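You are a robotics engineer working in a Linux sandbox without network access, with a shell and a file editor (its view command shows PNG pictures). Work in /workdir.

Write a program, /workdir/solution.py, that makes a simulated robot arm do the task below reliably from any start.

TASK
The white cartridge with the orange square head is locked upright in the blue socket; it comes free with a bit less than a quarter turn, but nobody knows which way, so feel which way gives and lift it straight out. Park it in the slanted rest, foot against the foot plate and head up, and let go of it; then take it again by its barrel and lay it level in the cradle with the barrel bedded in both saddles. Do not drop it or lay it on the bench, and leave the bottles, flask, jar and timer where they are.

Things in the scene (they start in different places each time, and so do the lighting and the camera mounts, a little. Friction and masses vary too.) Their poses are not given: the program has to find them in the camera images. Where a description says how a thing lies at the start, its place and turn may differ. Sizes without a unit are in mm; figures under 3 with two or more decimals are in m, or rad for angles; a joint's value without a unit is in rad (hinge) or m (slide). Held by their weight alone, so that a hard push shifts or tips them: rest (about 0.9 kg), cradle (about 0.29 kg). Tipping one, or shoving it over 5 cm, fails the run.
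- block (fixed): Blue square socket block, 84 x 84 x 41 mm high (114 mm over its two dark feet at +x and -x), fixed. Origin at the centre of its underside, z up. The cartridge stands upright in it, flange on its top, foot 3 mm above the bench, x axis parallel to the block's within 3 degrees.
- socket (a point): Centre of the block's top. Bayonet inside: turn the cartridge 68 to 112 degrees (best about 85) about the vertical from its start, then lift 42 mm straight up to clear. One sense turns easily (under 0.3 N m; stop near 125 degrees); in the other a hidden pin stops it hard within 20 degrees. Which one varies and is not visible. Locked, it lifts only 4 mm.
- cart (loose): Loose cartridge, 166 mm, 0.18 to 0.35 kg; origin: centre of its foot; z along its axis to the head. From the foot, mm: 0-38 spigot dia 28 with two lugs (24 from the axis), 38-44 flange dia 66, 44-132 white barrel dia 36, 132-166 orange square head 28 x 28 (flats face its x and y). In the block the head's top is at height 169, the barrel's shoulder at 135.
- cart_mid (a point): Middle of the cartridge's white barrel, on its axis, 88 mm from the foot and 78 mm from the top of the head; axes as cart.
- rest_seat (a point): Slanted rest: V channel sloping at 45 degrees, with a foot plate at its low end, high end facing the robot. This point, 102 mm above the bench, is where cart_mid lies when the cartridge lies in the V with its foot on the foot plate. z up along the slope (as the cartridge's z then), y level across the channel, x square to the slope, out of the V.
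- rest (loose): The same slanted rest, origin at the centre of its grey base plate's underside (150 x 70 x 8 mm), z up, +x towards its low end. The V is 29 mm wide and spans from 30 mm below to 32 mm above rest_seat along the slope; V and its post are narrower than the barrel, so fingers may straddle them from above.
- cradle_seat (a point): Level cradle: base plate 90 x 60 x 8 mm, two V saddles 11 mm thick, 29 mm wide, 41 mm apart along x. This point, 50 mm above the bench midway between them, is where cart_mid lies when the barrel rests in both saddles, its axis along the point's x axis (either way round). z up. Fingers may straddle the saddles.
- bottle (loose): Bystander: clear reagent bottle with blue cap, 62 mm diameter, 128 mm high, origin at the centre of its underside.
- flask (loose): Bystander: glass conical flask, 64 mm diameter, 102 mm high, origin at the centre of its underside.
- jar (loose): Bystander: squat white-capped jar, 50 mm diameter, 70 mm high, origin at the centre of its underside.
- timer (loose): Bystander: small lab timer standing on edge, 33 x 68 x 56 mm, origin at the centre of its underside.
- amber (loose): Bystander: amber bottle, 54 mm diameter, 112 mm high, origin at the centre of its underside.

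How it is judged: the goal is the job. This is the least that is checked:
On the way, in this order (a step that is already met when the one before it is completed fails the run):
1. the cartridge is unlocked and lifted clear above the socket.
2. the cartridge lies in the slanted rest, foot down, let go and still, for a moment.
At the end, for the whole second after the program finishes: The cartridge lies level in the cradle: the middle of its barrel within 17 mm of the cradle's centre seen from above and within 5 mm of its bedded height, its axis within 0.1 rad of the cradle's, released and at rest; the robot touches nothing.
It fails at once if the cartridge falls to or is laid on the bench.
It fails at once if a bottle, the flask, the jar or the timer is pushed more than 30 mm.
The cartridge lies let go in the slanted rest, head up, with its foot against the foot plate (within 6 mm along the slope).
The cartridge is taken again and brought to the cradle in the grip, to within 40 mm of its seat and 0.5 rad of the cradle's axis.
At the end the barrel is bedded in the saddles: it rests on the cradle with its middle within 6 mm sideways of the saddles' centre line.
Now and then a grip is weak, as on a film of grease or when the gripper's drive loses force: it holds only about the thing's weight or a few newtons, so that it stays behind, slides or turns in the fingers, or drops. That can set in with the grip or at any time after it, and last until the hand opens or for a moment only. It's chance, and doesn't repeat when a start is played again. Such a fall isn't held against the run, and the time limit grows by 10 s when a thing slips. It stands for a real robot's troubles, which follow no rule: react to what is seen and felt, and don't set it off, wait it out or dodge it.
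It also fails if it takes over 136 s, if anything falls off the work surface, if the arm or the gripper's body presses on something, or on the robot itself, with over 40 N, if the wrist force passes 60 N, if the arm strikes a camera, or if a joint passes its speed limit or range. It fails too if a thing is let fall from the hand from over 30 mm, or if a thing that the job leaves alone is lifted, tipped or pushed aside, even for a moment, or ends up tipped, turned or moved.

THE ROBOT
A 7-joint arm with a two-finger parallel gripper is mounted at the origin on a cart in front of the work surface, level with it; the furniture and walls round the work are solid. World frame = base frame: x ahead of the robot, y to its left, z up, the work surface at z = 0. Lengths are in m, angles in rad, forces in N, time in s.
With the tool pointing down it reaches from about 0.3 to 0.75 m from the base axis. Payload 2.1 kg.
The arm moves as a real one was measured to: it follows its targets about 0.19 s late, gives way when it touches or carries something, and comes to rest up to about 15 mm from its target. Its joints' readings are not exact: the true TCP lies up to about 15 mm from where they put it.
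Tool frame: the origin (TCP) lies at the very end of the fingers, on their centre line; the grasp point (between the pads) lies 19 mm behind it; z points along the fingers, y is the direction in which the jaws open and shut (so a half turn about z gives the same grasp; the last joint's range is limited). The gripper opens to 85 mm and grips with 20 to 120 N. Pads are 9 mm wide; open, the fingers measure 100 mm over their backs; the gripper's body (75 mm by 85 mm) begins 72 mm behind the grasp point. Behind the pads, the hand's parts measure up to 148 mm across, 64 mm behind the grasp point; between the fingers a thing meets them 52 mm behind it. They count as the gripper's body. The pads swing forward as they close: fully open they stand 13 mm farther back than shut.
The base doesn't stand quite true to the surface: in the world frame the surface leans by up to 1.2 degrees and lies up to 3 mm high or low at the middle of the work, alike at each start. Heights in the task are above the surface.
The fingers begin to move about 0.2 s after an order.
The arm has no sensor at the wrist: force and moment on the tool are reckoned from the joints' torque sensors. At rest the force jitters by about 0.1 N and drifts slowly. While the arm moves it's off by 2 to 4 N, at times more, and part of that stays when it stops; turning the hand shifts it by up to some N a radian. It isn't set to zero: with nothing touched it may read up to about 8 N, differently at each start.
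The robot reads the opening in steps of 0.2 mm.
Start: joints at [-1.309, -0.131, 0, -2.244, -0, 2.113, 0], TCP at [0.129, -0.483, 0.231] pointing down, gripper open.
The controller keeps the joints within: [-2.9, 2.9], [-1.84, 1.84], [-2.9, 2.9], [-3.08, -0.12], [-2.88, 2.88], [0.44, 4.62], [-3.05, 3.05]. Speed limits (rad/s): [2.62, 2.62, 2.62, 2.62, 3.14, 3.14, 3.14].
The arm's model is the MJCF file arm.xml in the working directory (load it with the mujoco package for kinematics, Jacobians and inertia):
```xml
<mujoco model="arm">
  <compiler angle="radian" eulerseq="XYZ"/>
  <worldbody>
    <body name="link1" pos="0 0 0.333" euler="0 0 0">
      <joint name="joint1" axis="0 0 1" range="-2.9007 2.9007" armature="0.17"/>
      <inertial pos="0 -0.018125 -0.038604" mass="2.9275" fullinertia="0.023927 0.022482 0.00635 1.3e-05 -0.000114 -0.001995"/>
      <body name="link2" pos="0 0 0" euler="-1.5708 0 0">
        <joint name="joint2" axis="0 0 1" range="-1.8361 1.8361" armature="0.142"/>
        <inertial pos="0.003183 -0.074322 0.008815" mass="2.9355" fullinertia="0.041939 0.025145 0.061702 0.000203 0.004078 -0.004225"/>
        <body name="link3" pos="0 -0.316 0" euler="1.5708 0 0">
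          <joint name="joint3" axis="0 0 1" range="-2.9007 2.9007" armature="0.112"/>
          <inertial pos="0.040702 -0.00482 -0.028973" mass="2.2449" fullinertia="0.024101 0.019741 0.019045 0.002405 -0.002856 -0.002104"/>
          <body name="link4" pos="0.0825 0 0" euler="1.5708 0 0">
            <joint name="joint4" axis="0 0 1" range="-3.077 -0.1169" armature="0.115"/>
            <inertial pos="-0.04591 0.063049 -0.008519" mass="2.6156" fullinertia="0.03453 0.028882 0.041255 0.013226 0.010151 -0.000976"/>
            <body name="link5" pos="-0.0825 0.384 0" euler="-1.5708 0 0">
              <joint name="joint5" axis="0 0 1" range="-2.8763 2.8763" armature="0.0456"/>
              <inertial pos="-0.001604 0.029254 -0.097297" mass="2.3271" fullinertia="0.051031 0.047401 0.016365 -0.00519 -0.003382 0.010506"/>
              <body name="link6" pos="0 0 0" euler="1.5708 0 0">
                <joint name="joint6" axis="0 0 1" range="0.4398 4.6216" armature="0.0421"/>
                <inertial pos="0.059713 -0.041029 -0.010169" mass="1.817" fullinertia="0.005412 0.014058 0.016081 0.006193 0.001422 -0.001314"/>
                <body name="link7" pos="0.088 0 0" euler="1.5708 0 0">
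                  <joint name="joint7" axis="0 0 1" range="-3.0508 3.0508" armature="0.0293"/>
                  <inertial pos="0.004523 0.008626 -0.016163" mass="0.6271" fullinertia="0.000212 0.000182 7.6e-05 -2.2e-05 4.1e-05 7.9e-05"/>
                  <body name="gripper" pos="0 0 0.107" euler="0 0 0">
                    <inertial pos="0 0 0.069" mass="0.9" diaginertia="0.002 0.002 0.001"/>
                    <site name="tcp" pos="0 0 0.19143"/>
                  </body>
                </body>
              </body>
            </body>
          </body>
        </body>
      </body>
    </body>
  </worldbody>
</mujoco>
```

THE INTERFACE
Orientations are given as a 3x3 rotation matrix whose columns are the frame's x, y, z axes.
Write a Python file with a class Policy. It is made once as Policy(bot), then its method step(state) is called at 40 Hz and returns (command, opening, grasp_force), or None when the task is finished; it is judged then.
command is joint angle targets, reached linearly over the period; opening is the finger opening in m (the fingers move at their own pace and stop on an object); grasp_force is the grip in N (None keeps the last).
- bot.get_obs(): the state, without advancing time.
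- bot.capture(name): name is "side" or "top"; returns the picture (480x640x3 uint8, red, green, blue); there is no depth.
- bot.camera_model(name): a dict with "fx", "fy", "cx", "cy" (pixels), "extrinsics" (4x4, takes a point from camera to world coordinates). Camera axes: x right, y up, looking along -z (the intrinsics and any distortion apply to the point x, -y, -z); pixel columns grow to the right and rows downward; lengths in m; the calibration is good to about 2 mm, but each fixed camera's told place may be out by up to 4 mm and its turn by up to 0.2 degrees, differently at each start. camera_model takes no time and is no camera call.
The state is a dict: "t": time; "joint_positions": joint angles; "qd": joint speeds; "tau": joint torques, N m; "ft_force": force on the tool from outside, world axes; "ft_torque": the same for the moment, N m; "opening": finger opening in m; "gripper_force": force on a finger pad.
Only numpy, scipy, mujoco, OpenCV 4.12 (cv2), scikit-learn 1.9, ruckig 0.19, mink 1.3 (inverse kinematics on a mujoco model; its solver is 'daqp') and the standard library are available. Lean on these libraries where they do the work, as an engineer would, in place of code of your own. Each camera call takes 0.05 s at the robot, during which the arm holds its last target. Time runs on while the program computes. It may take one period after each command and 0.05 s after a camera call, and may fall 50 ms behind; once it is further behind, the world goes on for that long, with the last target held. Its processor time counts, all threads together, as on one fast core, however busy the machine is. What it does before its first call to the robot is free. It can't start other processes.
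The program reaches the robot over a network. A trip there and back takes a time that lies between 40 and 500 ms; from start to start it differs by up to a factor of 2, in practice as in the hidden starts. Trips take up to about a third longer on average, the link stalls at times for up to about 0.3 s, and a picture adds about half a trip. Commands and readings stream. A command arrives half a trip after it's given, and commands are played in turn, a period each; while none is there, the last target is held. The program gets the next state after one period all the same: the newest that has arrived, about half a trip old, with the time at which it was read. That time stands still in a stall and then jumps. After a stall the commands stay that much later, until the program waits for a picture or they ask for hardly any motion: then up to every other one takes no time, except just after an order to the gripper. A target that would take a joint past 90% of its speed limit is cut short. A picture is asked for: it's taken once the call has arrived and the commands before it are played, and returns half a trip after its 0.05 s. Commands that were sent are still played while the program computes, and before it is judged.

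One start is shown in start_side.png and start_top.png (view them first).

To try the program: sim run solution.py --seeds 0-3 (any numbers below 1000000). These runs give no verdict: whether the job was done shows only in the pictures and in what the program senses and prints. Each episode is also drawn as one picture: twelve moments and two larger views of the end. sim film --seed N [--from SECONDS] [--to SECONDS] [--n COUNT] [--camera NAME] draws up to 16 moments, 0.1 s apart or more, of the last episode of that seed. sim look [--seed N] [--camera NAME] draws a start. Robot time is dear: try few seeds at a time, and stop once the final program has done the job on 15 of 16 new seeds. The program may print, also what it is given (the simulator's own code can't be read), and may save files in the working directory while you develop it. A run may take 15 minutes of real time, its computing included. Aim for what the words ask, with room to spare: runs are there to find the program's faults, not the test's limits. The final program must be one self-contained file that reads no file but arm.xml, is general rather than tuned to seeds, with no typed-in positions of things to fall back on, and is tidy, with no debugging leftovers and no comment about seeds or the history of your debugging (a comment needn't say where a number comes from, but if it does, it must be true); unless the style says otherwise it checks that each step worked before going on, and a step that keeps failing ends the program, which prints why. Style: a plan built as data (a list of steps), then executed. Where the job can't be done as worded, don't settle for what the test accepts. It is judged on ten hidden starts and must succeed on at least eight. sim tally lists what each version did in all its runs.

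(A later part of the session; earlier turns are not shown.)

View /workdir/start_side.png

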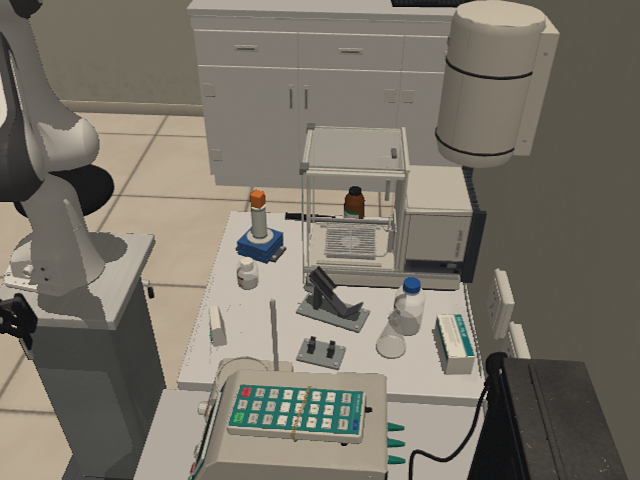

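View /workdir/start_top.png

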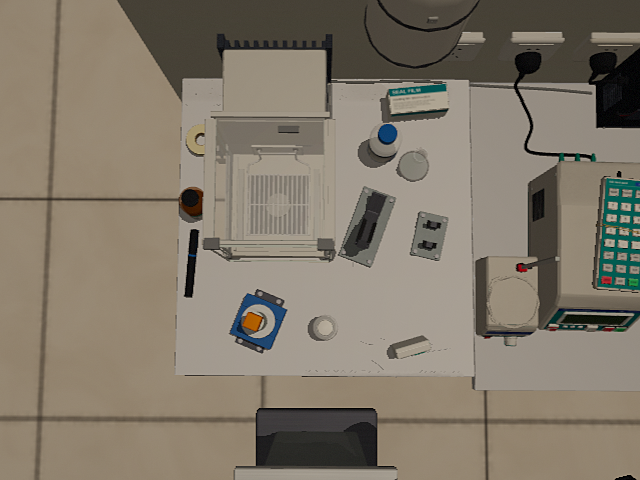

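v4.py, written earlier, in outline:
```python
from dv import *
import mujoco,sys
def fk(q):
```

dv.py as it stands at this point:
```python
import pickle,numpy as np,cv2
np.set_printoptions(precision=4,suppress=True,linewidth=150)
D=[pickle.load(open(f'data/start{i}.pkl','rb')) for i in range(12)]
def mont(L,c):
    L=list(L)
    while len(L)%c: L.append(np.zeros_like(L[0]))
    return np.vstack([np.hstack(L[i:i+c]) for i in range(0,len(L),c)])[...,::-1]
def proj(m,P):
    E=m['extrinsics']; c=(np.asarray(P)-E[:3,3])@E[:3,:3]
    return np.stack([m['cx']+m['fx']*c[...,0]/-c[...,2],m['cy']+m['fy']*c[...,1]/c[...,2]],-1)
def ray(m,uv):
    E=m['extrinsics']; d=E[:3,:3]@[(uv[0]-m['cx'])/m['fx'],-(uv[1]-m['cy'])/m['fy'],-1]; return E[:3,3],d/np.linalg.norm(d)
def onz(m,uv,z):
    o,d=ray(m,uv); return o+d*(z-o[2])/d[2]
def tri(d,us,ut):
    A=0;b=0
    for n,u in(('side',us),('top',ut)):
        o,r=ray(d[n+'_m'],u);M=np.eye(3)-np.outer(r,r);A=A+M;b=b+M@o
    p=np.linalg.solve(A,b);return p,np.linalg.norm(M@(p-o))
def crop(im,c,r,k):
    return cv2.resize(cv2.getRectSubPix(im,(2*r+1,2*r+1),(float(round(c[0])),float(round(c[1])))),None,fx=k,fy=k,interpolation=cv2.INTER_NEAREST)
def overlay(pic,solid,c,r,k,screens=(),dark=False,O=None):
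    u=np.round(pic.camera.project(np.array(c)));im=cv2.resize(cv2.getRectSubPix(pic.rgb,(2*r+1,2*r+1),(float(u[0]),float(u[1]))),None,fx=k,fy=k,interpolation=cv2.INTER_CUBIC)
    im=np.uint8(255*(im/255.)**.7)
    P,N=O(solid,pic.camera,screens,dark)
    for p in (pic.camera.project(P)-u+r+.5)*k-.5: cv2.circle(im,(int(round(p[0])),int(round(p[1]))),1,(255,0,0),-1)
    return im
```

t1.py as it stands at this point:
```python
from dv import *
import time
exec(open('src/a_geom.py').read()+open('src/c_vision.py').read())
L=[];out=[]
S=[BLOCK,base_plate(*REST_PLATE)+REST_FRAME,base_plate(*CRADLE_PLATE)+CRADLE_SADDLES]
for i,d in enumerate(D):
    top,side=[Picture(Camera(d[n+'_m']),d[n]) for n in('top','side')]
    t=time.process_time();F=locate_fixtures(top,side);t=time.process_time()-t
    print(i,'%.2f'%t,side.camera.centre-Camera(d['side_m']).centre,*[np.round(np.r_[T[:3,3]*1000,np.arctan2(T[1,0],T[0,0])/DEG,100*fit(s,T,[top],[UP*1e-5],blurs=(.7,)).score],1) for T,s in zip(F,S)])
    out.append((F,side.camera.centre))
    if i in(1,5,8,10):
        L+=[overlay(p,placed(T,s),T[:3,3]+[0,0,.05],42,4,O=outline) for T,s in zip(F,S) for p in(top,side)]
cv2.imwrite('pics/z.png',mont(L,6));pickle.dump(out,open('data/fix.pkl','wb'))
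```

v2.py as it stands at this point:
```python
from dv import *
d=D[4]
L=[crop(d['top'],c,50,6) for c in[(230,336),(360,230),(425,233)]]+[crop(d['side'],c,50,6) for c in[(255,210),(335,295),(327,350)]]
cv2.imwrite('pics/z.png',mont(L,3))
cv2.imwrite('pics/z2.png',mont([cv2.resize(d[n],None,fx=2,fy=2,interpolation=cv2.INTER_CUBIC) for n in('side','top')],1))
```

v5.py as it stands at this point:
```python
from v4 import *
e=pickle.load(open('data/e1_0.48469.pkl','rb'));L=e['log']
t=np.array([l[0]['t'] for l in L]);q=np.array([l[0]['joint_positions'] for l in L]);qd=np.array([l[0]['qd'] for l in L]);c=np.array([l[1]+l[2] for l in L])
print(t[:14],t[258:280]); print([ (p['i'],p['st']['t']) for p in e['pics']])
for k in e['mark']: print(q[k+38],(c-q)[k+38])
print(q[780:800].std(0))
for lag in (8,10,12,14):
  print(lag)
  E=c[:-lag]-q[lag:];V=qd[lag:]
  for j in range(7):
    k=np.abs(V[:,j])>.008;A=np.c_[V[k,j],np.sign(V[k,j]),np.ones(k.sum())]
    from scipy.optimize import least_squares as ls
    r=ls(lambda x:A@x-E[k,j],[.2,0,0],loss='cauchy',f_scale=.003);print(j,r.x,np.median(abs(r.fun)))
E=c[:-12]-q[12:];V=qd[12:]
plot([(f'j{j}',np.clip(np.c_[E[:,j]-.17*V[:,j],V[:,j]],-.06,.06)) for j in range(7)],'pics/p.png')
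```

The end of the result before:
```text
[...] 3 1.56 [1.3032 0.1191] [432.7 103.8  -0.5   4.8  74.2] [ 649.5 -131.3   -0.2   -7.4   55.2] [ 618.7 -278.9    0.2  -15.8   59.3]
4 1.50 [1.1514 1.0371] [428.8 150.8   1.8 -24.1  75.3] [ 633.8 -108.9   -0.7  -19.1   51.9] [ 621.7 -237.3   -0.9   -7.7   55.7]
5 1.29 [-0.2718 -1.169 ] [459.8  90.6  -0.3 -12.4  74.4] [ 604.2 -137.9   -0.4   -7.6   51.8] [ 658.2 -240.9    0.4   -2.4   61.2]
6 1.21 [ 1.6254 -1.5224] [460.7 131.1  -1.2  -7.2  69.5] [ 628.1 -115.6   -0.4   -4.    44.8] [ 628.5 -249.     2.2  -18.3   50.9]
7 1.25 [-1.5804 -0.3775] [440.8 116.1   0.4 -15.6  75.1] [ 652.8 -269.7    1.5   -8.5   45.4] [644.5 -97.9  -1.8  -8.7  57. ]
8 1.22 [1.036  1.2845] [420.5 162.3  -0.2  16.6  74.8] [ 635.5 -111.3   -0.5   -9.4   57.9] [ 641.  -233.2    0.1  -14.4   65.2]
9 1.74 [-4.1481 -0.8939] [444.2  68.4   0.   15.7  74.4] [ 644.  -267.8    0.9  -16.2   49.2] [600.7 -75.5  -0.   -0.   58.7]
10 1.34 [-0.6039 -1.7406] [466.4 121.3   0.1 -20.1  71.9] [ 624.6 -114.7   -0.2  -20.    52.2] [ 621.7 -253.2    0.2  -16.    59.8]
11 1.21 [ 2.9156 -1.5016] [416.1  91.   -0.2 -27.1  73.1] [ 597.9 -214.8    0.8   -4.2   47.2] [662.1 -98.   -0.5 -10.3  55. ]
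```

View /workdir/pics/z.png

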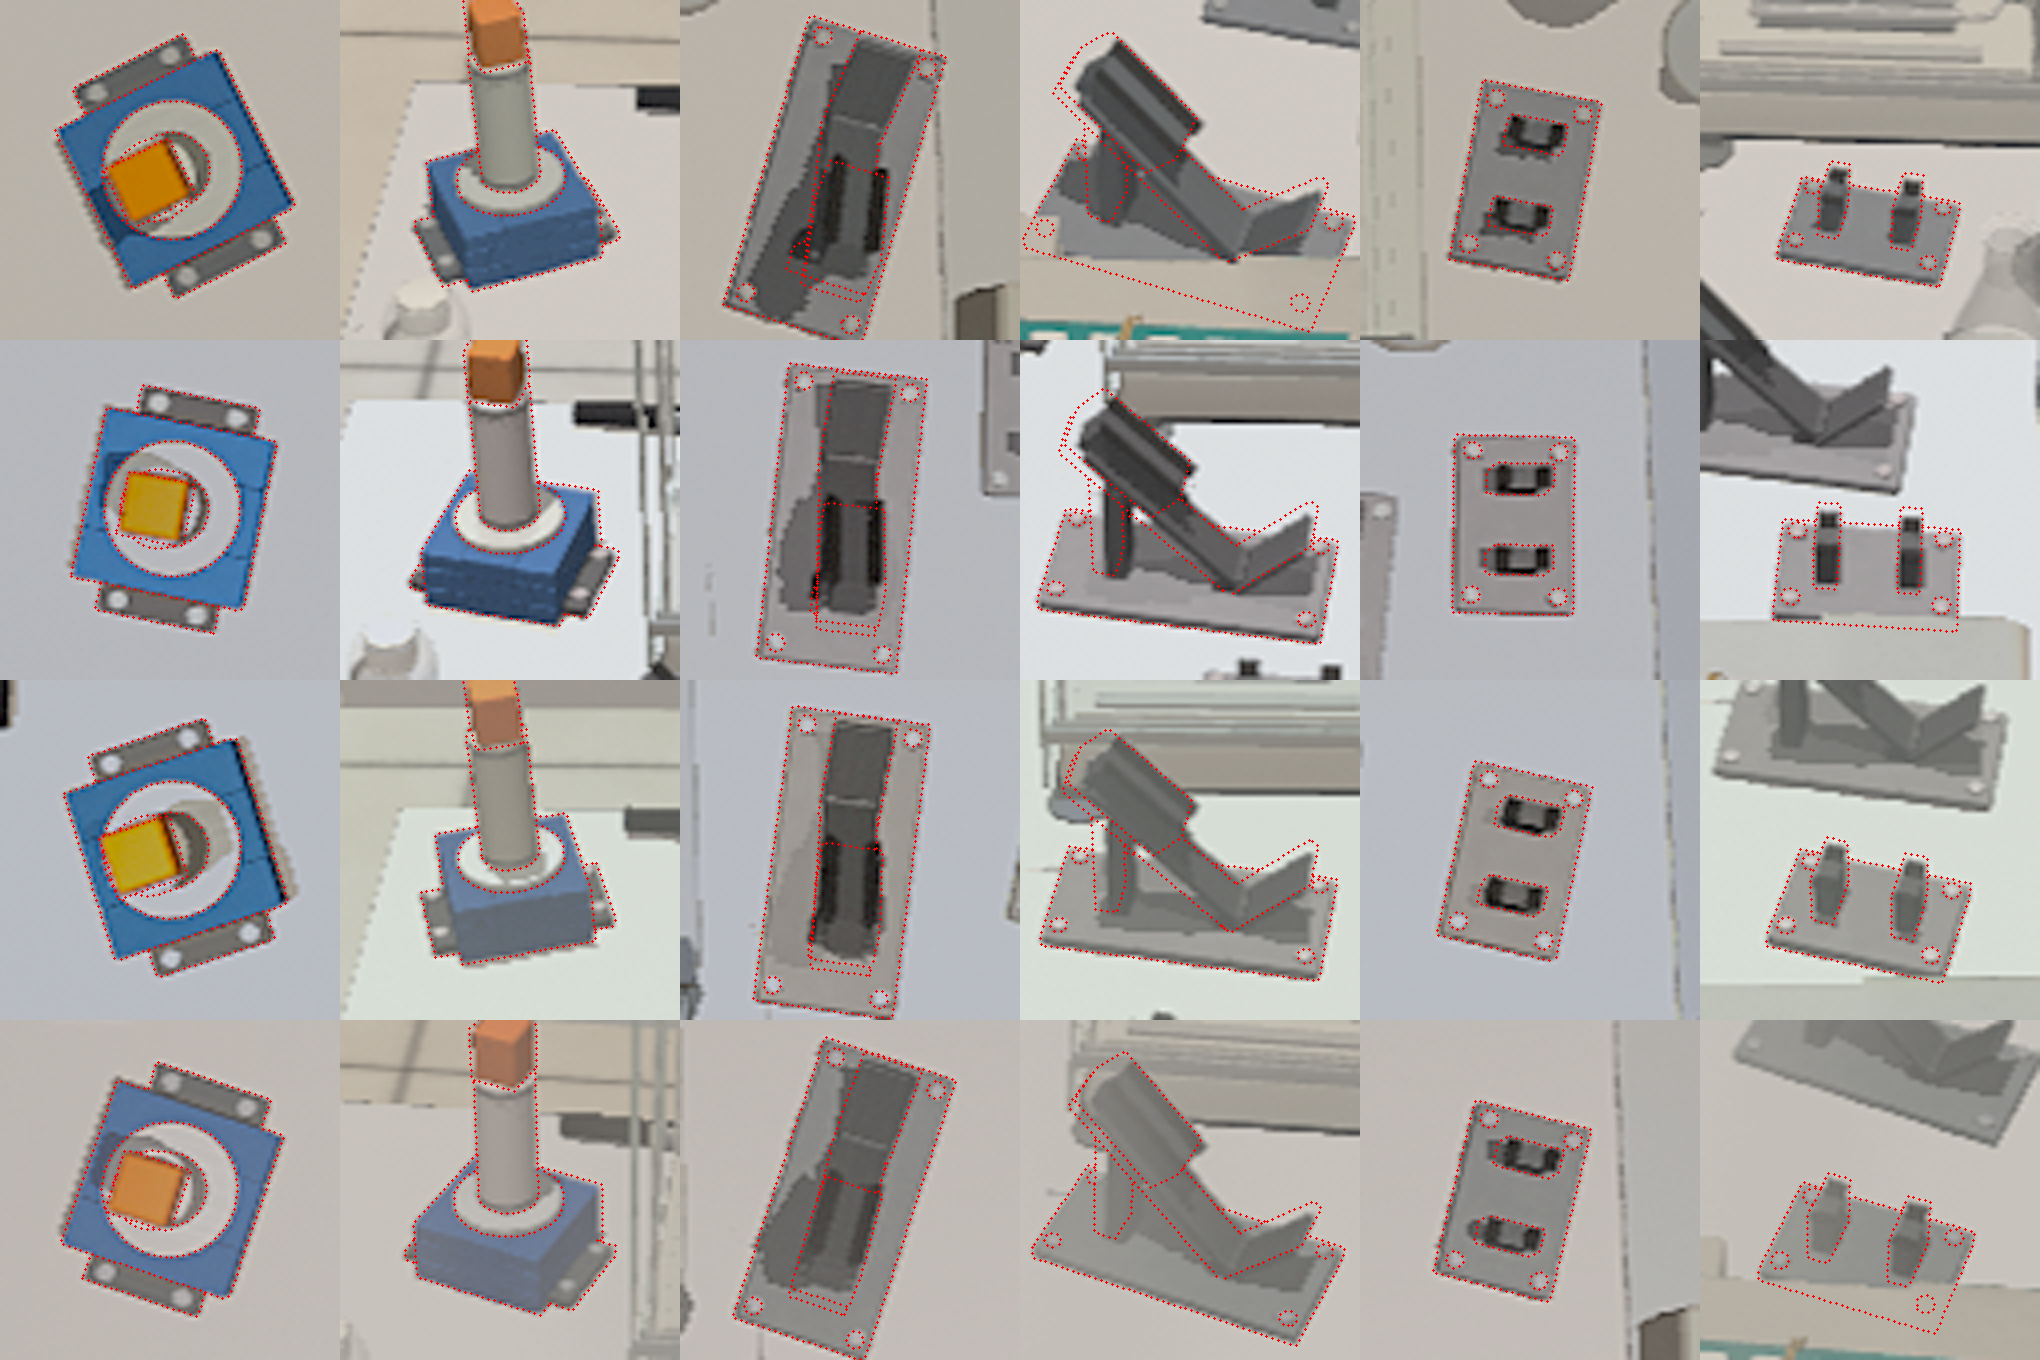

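```bash
cd /workdir; cat > t2.py <<'E'
from v4 import *
exec(open('src/a_geom.py').read()+open('src/c_vision.py').read())
def sc(solid,p,dark=False,blur=.8,screens=()):
    P,N=outline(solid,p.camera,screens,dark);return p.edges(p.camera.project(P)[None],N,blur,dark).mean()
def descend(f,x,steps):
    x=dict(x);b=f(x)
    for s in steps:
        for k in x:
            for d in(s,-s):
                while True:
                    y={**x,k:x[k]+d}
                    try:v=f(y)
                    except Exception:v=0
                    if v>b+1e-5:x,b=y,v
                    else:break
        print(round(b,4),x,flush=True)
    return x
if __name__=='__main__':
  FX=pickle.load(open('data/fix.pkl','rb'));V=[]
  for d,(F,c) in zip(D,FX):
    top,side=[Picture(Camera(d[n+'_m']),d[n]) for n in('top','side')];side.camera.centre=c;V.append((F,top,side))
  def rest(x):
    return placed(pose((x['s']*MM,0,.102),(0,-45*DEG,0)),[box((x['v0'],x['v1']),(-14.5,14.5),(-30,32)),box((x['a0'],x['a1']),(-x['aw'],x['aw']),(-90,x['al'])),box((x['f0'],x['f1']),(-x['fw'],x['fw']),(x['ft'],-88))])+[box((x['p0'],x['p1']),(-x['pw'],x['pw']),(8,75))]
  x=descend(lambda x:np.mean([sc(placed(F[1],rest(x)),p,True) for F,*P in V for p in P]),dict(s=-11,v0=-34,v1=-14,a0=-41,a1=-35,aw=14,al=28,f0=-40,f1=16,fw=15,ft=-93,p0=-44,p1=-34,pw=11),[2,1,.5])
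  def cr(x): return [box((x['a']*e,x['b']*e),(-x['w'],x['w']),(x['m'],x['h'])) for e in(-1,1)]+[box((x['a']*e,x['b']*e),(-x['w2'],x['w2']),(8,x['m'])) for e in(-1,1)]
  y=descend(lambda x:np.mean([sc(placed(F[2],cr(x)),p,True) for F,*P in V for p in P]),dict(a=15,b=26,w=14.5,h=35,m=26,w2=11),[2,1,.5])
  cv2.imwrite('pics/z.png',mont([overlay(p,placed(T,s),T[:3,3]+[0,0,.05],40,5,dark=True,O=outline) for F,*P in(V[3],V[5],V[9]) for T,s in((F[1],rest(x)),(F[2],cr(y))) for p in P],4))
E
cat > t3.py <<'E'
from t2 import *
def hand(w,x):
    reach=37.6-(85.4-w/MM)/2; sw=np.arctan2(37.6,43)-np.arcsin(reach/57.1)
    def arm(y,z): return np.array([y*np.cos(sw)-z*np.sin(sw),y*np.sin(sw)+z*np.cos(sw)])
    A=np.array([30.6,-125.7+x['dz']]);Dp=A+[-17.9,6.5];B=A+arm(31.5,-4.1);C=A+arm(37.6,43);E=Dp+arm(37.6,43)
    def link(a,b,r,t): return np.vstack([cylinder(r,(-t,t),c,8) for c in(a,b)])[:,[2,0,1]]
    tip=arm(37.6,43)[1]-56.9;h=w/MM/2
    f=[link(A,B,x['r1'],x['t1']),link(B,C,x['r2'],x['t2']),link(Dp,E,x['r3'],x['t3']),link(C,E,x['r4'],x['t4']),
       np.vstack([box((-x['t5'],x['t5']),(h+x['y0'],h+x['y1']),(tip-60,)),box((-x['t6'],x['t6']),(h+x['y0'],h+x['y2']),(tip-x['z1'],))])]
    g=[box((-4.5,4.5),(h,h+7),(tip-38,tip))]
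    body=[cylinder(37.5,(-191,x['bz'])),np.vstack([box((-x['bx'],x['bx']),(-x['by'],x['by']),(-135,)),box((-x['bx2'],x['bx2']),(-x['by2'],x['by2']),(x['bz2'],))])]
    return body+f+[p*(1,-1,1) for p in f],g+[p*(1,-1,1) for p in g]
X0=dict(dz=0,r1=6,t1=8,r2=6,t2=13,r3=6,t3=18,r4=6,t4=13,t5=8,t6=8,y0=3,y1=16,y2=13,z1=20,bz=-140,bx=30,by=38,bx2=26,by2=20,bz2=-108)
WRIST=[cylinder(45,(-330,-186))]
if __name__=='__main__':
  e=pickle.load(open('data/e1_0.48469.pkl','rb'));FX=pickle.load(open('data/fix.pkl','rb'))
  cams={n:Camera(e[n+'_m']) for n in('top','side')};cams['side'].centre=FX[4][1];V=[]
  for p in e['pics'][1:]:
    a,R=fk(p['st']['joint_positions']);T=pose(a);T[:3,:3]=R
    V.append([T,T,p['st']['opening'],[Picture(cams[n],p[n]) for n in(('side',) if R[2,2]<-.95 else('side','top'))]])
  x=X0
  for it in range(3):
    for v in V:
        f=fit(hand(v[2],x)[0],v[0],v[3],.007*np.eye(3),screens=placed(v[0],WRIST),dark=True);v[1]=f.pose;print(np.round(difference(v[0],v[1])[0]*1000,1),round(f.score,2),len(v[3]))
    if it<2:x=descend(lambda x:np.mean([sc(placed(v[1],hand(v[2],x)[0]),p,True,.9,placed(v[1],WRIST)) for v in V for p in v[3]]),x,[2,1])
  cv2.imwrite('pics/z2.png',mont([overlay(p,placed(v[1],sum(hand(v[2],x),[])),apply(v[1],[0,0,-.07]),60,4,placed(v[1],WRIST),True,outline) for v in V for p in v[3]][:12],4))
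E
export OMP_NUM_THREADS=1; python t2.py > o2 & python t3.py; wait; cat o2
```

View /workdir/pics/z.png

View /workdir/pics/z2.png

```text
[-3.4 -0.3 -0.6] 0.36 1
[-5.6  3.5 -8.6] 0.52 1
[-8.8  3.3 -8.9] 0.52 2
[-9.2  4.7 -9.2] 0.53 2
[-7.8  2.1 -5.9] 0.44 2
[-8.6  2.6 -7.5] 0.51 2
[-6.6  1.5 -4.4] 0.48 2
[-6.3  0.9 -3.4] 0.43 2
[-7.7  6.5 -2.5] 0.38 1
0.5502 {'dz': 0, 'r1': 6, 't1': 6, 'r2': 6, 't2': 13, 'r3': 4, 't3': 16, 'r4': 6, 't4': 13, 't5': 8, 't6': 4, 'y0': 7, 'y1': 18, 'y2': 13, 'z1': 22, 'bz': -136, 'bx': 12, 'by': 40, 'bx2': 22, 'by2': 24, 'bz2': -104}
0.5717 {'dz': 1, 'r1': 6, 't1': 6, 'r2': 6, 't2': 13, 'r3': 4, 't3': 14, 'r4': 6, 't4': 13, 't5': 9, 't6': 5, 'y0': 7, 'y1': 18, 'y2': 13, 'z1': 23, 'bz': -143, 'bx': 11, 'by': 40, 'bx2': 22, 'by2': 23, 'bz2': -104}
[-4.  -2.3 -0.6] 0.52 1
[-5.2  2.1 -6.6] 0.53 1
[-8.8  2.8 -8.4] 0.57 2
[-8.9  2.9 -7.9] 0.61 2
[-8.7  0.6 -3.7] 0.54 2
[-8.7  2.6 -7.9] 0.6 2
[-6.5  1.3 -4.4] 0.57 2
[-6.3  0.8 -2.8] 0.53 2
[-6.1 -1.  -0.3] 0.54 1
0.5841 {'dz': 1, 'r1': 6, 't1': 6, 'r2': 6, 't2': 13, 'r3': 4, 't3': 14, 'r4': 6, 't4': 9, 't5': 7, 't6': 5, 'y0': 7, 'y1': 18, 'y2': 13, 'z1': 23, 'bz': -143, 'bx': 11, 'by': 40, 'bx2': 22, 'by2': 23, 'bz2': -104}
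0.5942 {'dz': 1, 'r1': 6, 't1': 6, 'r2': 6, 't2': 12, 'r3': 5, 't3': 14, 'r4': 6, 't4': 9, 't5': 9, 't6': 5, 'y0': 7, 'y1': 15, 'y2': 13, 'z1': 23, 'bz': -143, 'bx': 11, 'by': 40, 'bx2': 21, 'by2': 23, 'bz2': -103}
[-4.4 -2.2 -0.4] 0.52 1
[-5.2  0.9 -6. ] 0.55 1
[-8.6  2.7 -8.4] 0.61 2
[-8.7  2.7 -7.9] 0.62 2
[-8.7  0.7 -3.9] 0.54 2
[-8.3  2.4 -7.9] 0.6 2
[-6.3  1.3 -4.9] 0.59 2
[-6.2  1.1 -3.2] 0.54 2
[-5.9 -1.7  0. ] 0.55 1
0.5729 {'s': -9, 'v0': -28, 'v1': -14, 'a0': -39, 'a1': -35, 'aw': 14, 'al': 24, 'f0': -40, 'f1': 10, 'fw': 15, 'ft': -93, 'p0': -44, 'p1': -32, 'pw': 13}
0.5773 {'s': -9, 'v0': -30, 'v1': -15, 'a0': -39, 'a1': -35, 'aw': 15, 'al': 25, 'f0': -39, 'f1': 10, 'fw': 15, 'ft': -94, 'p0': -43, 'p1': -32, 'pw': 13}
0.5809 {'s': -8.5, 'v0': -29.0, 'v1': -15, 'a0': -39, 'a1': -35.5, 'aw': 15, 'al': 25, 'f0': -38.5, 'f1': 9.0, 'fw': 15, 'ft': -93.5, 'p0': -43, 'p1': -32, 'pw': 13}
0.6413 {'a': 15, 'b': 26, 'w': 12.5, 'h': 37, 'm': 28, 'w2': 11}
0.6413 {'a': 15, 'b': 26, 'w': 12.5, 'h': 37, 'm': 28, 'w2': 11}
0.6441 {'a': 15, 'b': 26, 'w': 13.0, 'h': 36.0, 'm': 28, 'w2': 11}
```

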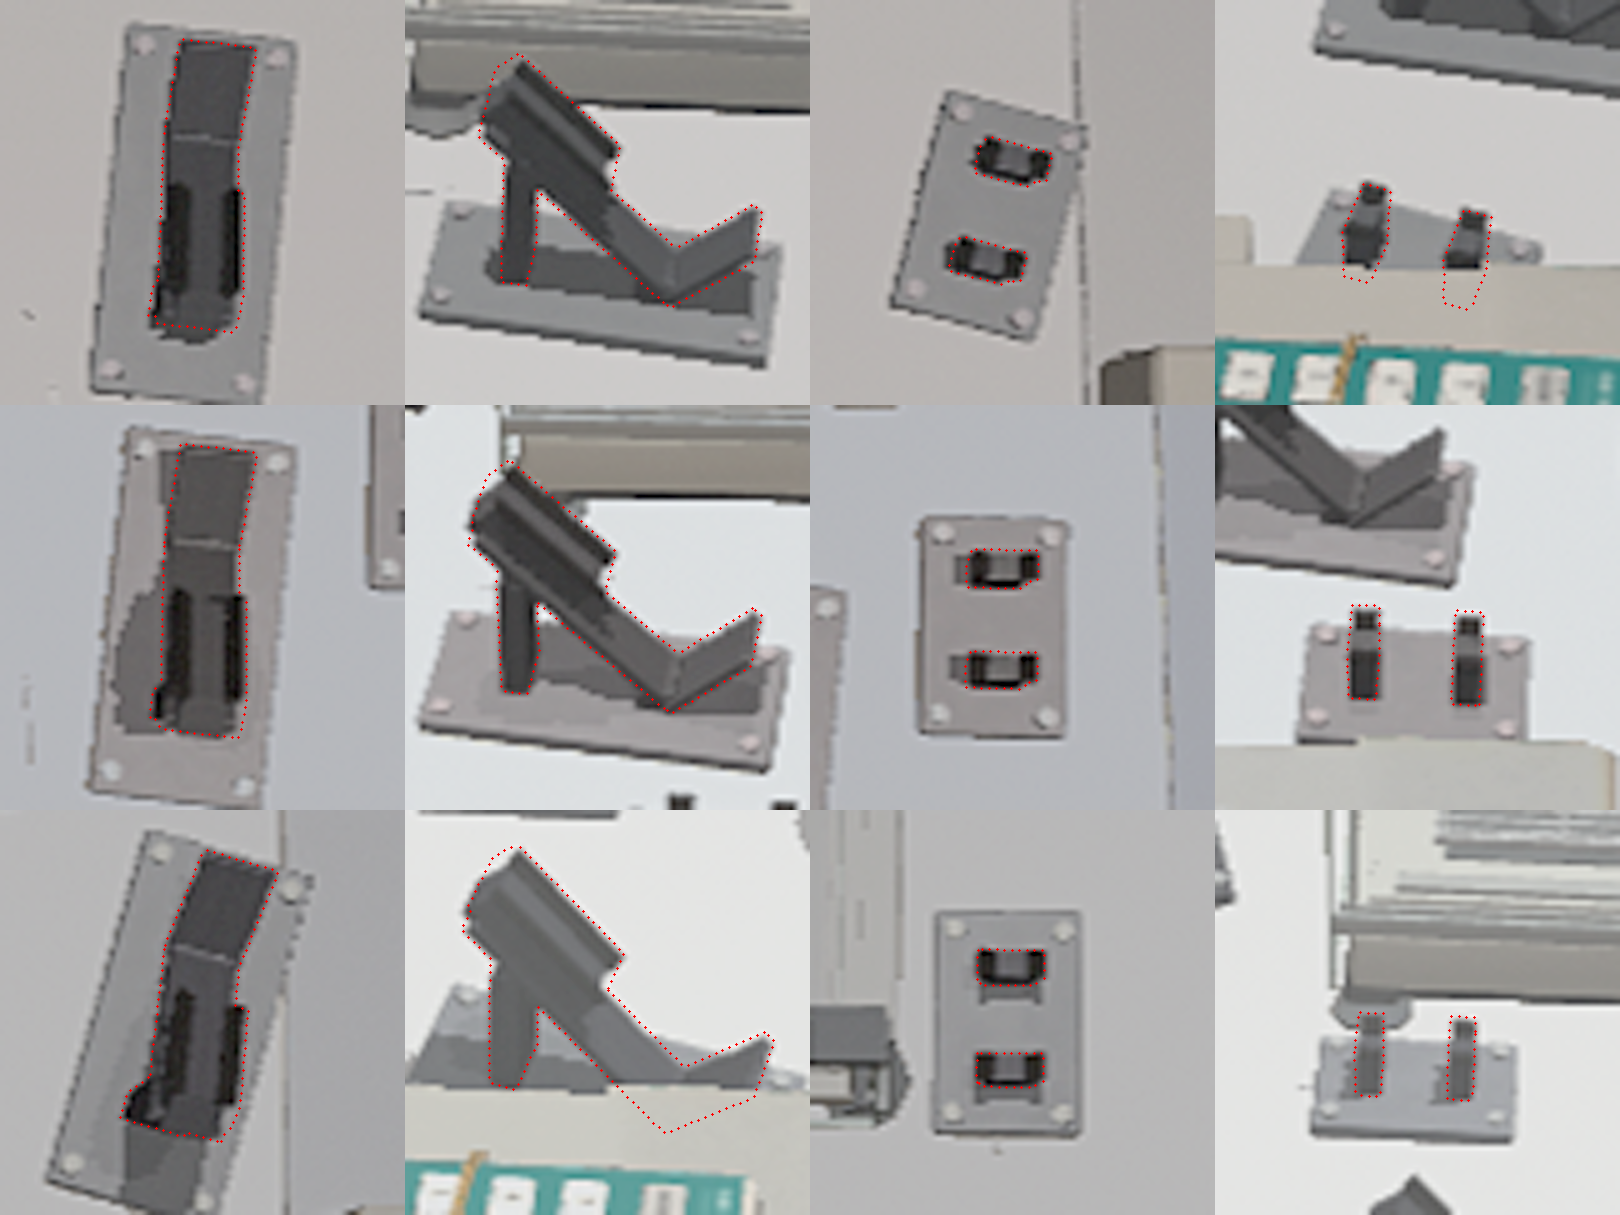

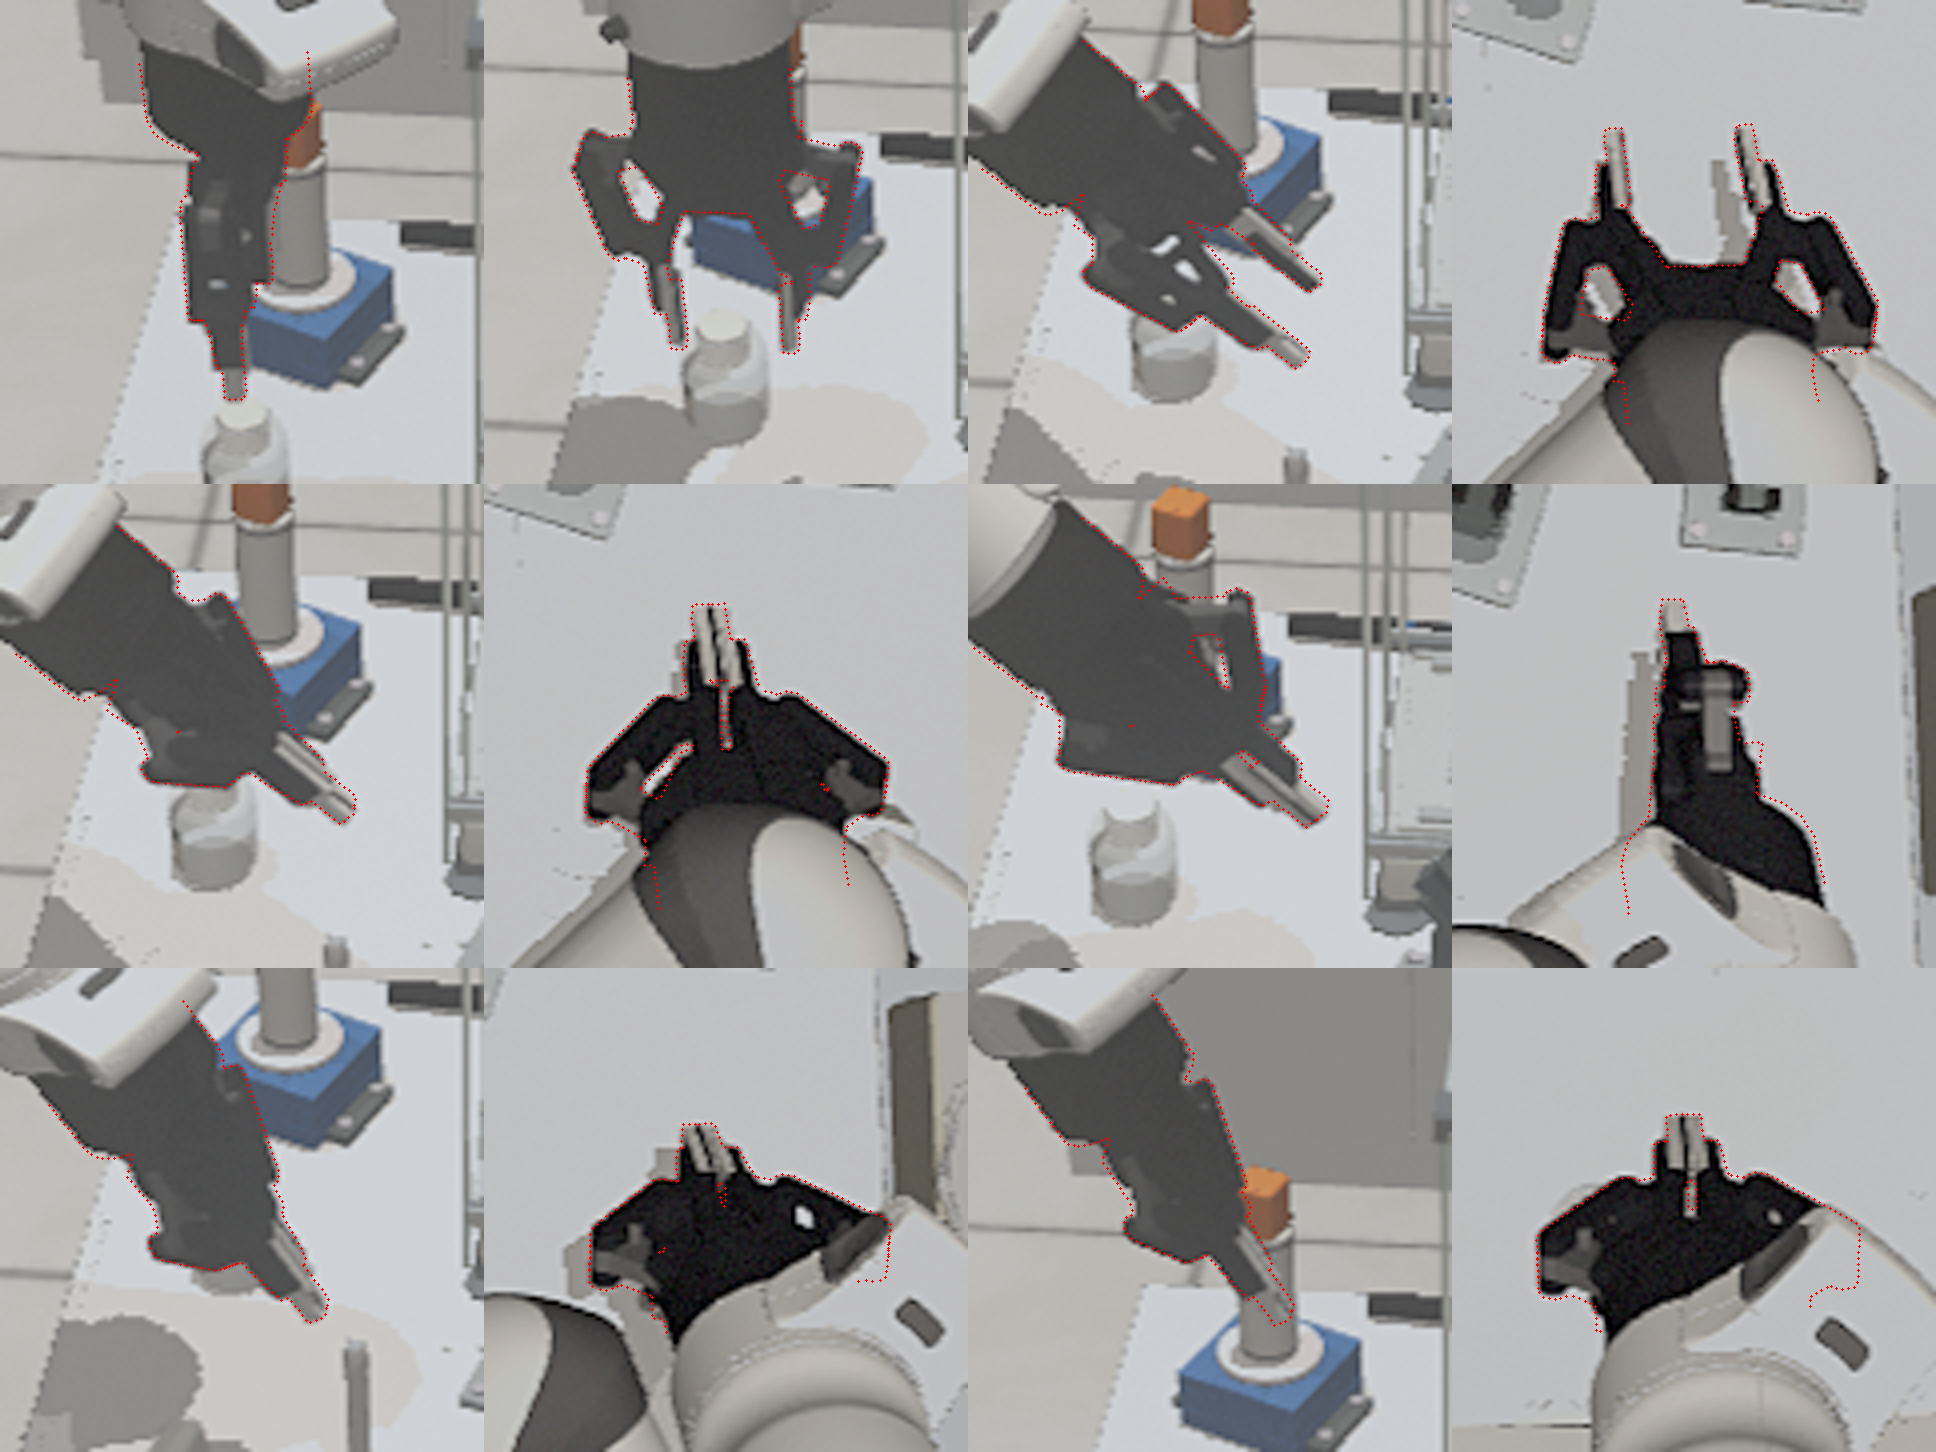

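```bash
cd /workdir; cat > v9.py <<'E'
from dv import *
d=D[4]
def T(n,s,t): print(n,*tri(d,np.array(s)/2-.25,(np.array(t)-[0,960])/2-.25))
T('tank ring front',(872,245),(795,1118));T('tank ring right',(945,296),(893,1030));T('upper ring',(895,98),(815,1049));T('film',(915,700),(866,1165))
FX=pickle.load(open('data/fix.pkl','rb'))
fl=[(362,114),(793,127),(1283,105),(1789,103),(325,570),(800,561),(1279,563),(1735,565),(324,1015),(818,1015),(1245,1023),(1767,1023)]
for i,(d,(F,c)) in enumerate(zip(D,FX)):
    h=cv2.cvtColor(d['top'],cv2.COLOR_RGB2HSV);m=cv2.inRange(h,(98,110,70),(125,255,255));k,l,s,c=cv2.connectedComponentsWithStats(m)
    P=[(onz(d['top_m'],c[j],.125),s[j,4]) for j in range(1,k) if s[j,4]>100];b=max(P,key=lambda p:p[0][0])
    f=onz(d['top_m'],(np.array(fl[i])-[476*(i%4),448*(i//4)])/1.4+[170,70],.008)
    print(i,[p[1] for p in P],b[0],*[np.round(np.linalg.solve(F[k],np.r_[p,1])[:2]*1000) for k in(2,1) for p in(b[0],f)])
E
python v9.py
```

```text
tank ring front [ 0.7896 -0.132   0.4638] 0.0026842301678704082
tank ring right [ 0.8451 -0.202   0.4596] 0.002725575278806244
upper ring [ 0.7911 -0.1285  0.5858] 0.002435894726675975
film [ 0.8749 -0.2577  0.0493] 0.0019837415418247737
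0 [np.int32(282), np.int32(893)] [ 0.7656 -0.0913  0.125 ] [139. 178.] [177.  50.] [76. 96.] [133. -25.]
1 [np.int32(276), np.int32(883)] [ 0.7882 -0.1172  0.125 ] [127. -10.] [ 82. -85.] [122. 185.] [ 86. 105.]
2 [np.int32(270), np.int32(763)] [ 0.7924 -0.1241  0.125 ] [119. 133.] [109.  56.] [149.  32.] [156. -46.]
3 [np.int32(272), np.int32(922)] [ 0.7873 -0.095   0.125 ] [112. 223.] [144.  83.] [132.  54.] [143. -90.]
4 [np.int32(278), np.int32(963)] [ 0.7772 -0.1234  0.125 ] [139. 134.] [146.  58.] [140.  33.] [162. -39.]
5 [np.int32(262), np.int32(906)] [ 0.7778 -0.1189  0.125 ] [114. 127.] [118.  54.] [170.  42.] [180. -31.]
6 [np.int32(274), np.int32(886)] [ 0.7688 -0.1111  0.125 ] [ 90. 175.] [117.  97.] [140.  14.] [147. -68.]
7 [np.int32(279), np.int32(960)] [ 0.7647 -0.1124  0.125 ] [121.   4.] [121. -69.] [ 87. 172.] [87. 99.]
8 [np.int32(274), np.int32(923)] [ 0.7829 -0.1276  0.125 ] [111. 138.] [117.  64.] [148.   8.] [147. -66.]
9 [np.int32(268), np.int32(893)] [ 0.7809 -0.0984  0.125 ] [180. -23.] [ 173. -118.] [ 84. 201.] [104. 108.]
10 [np.int32(270), np.int32(839)] [ 0.7843 -0.0914  0.125 ] [112. 200.] [ 99. 118.] [142.  76.] [135.  -7.]
11 [np.int32(273), np.int32(914)] [ 0.7806 -0.126   0.125 ] [122.  -6.] [128. -80.] [176. 102.] [174.  28.]
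```

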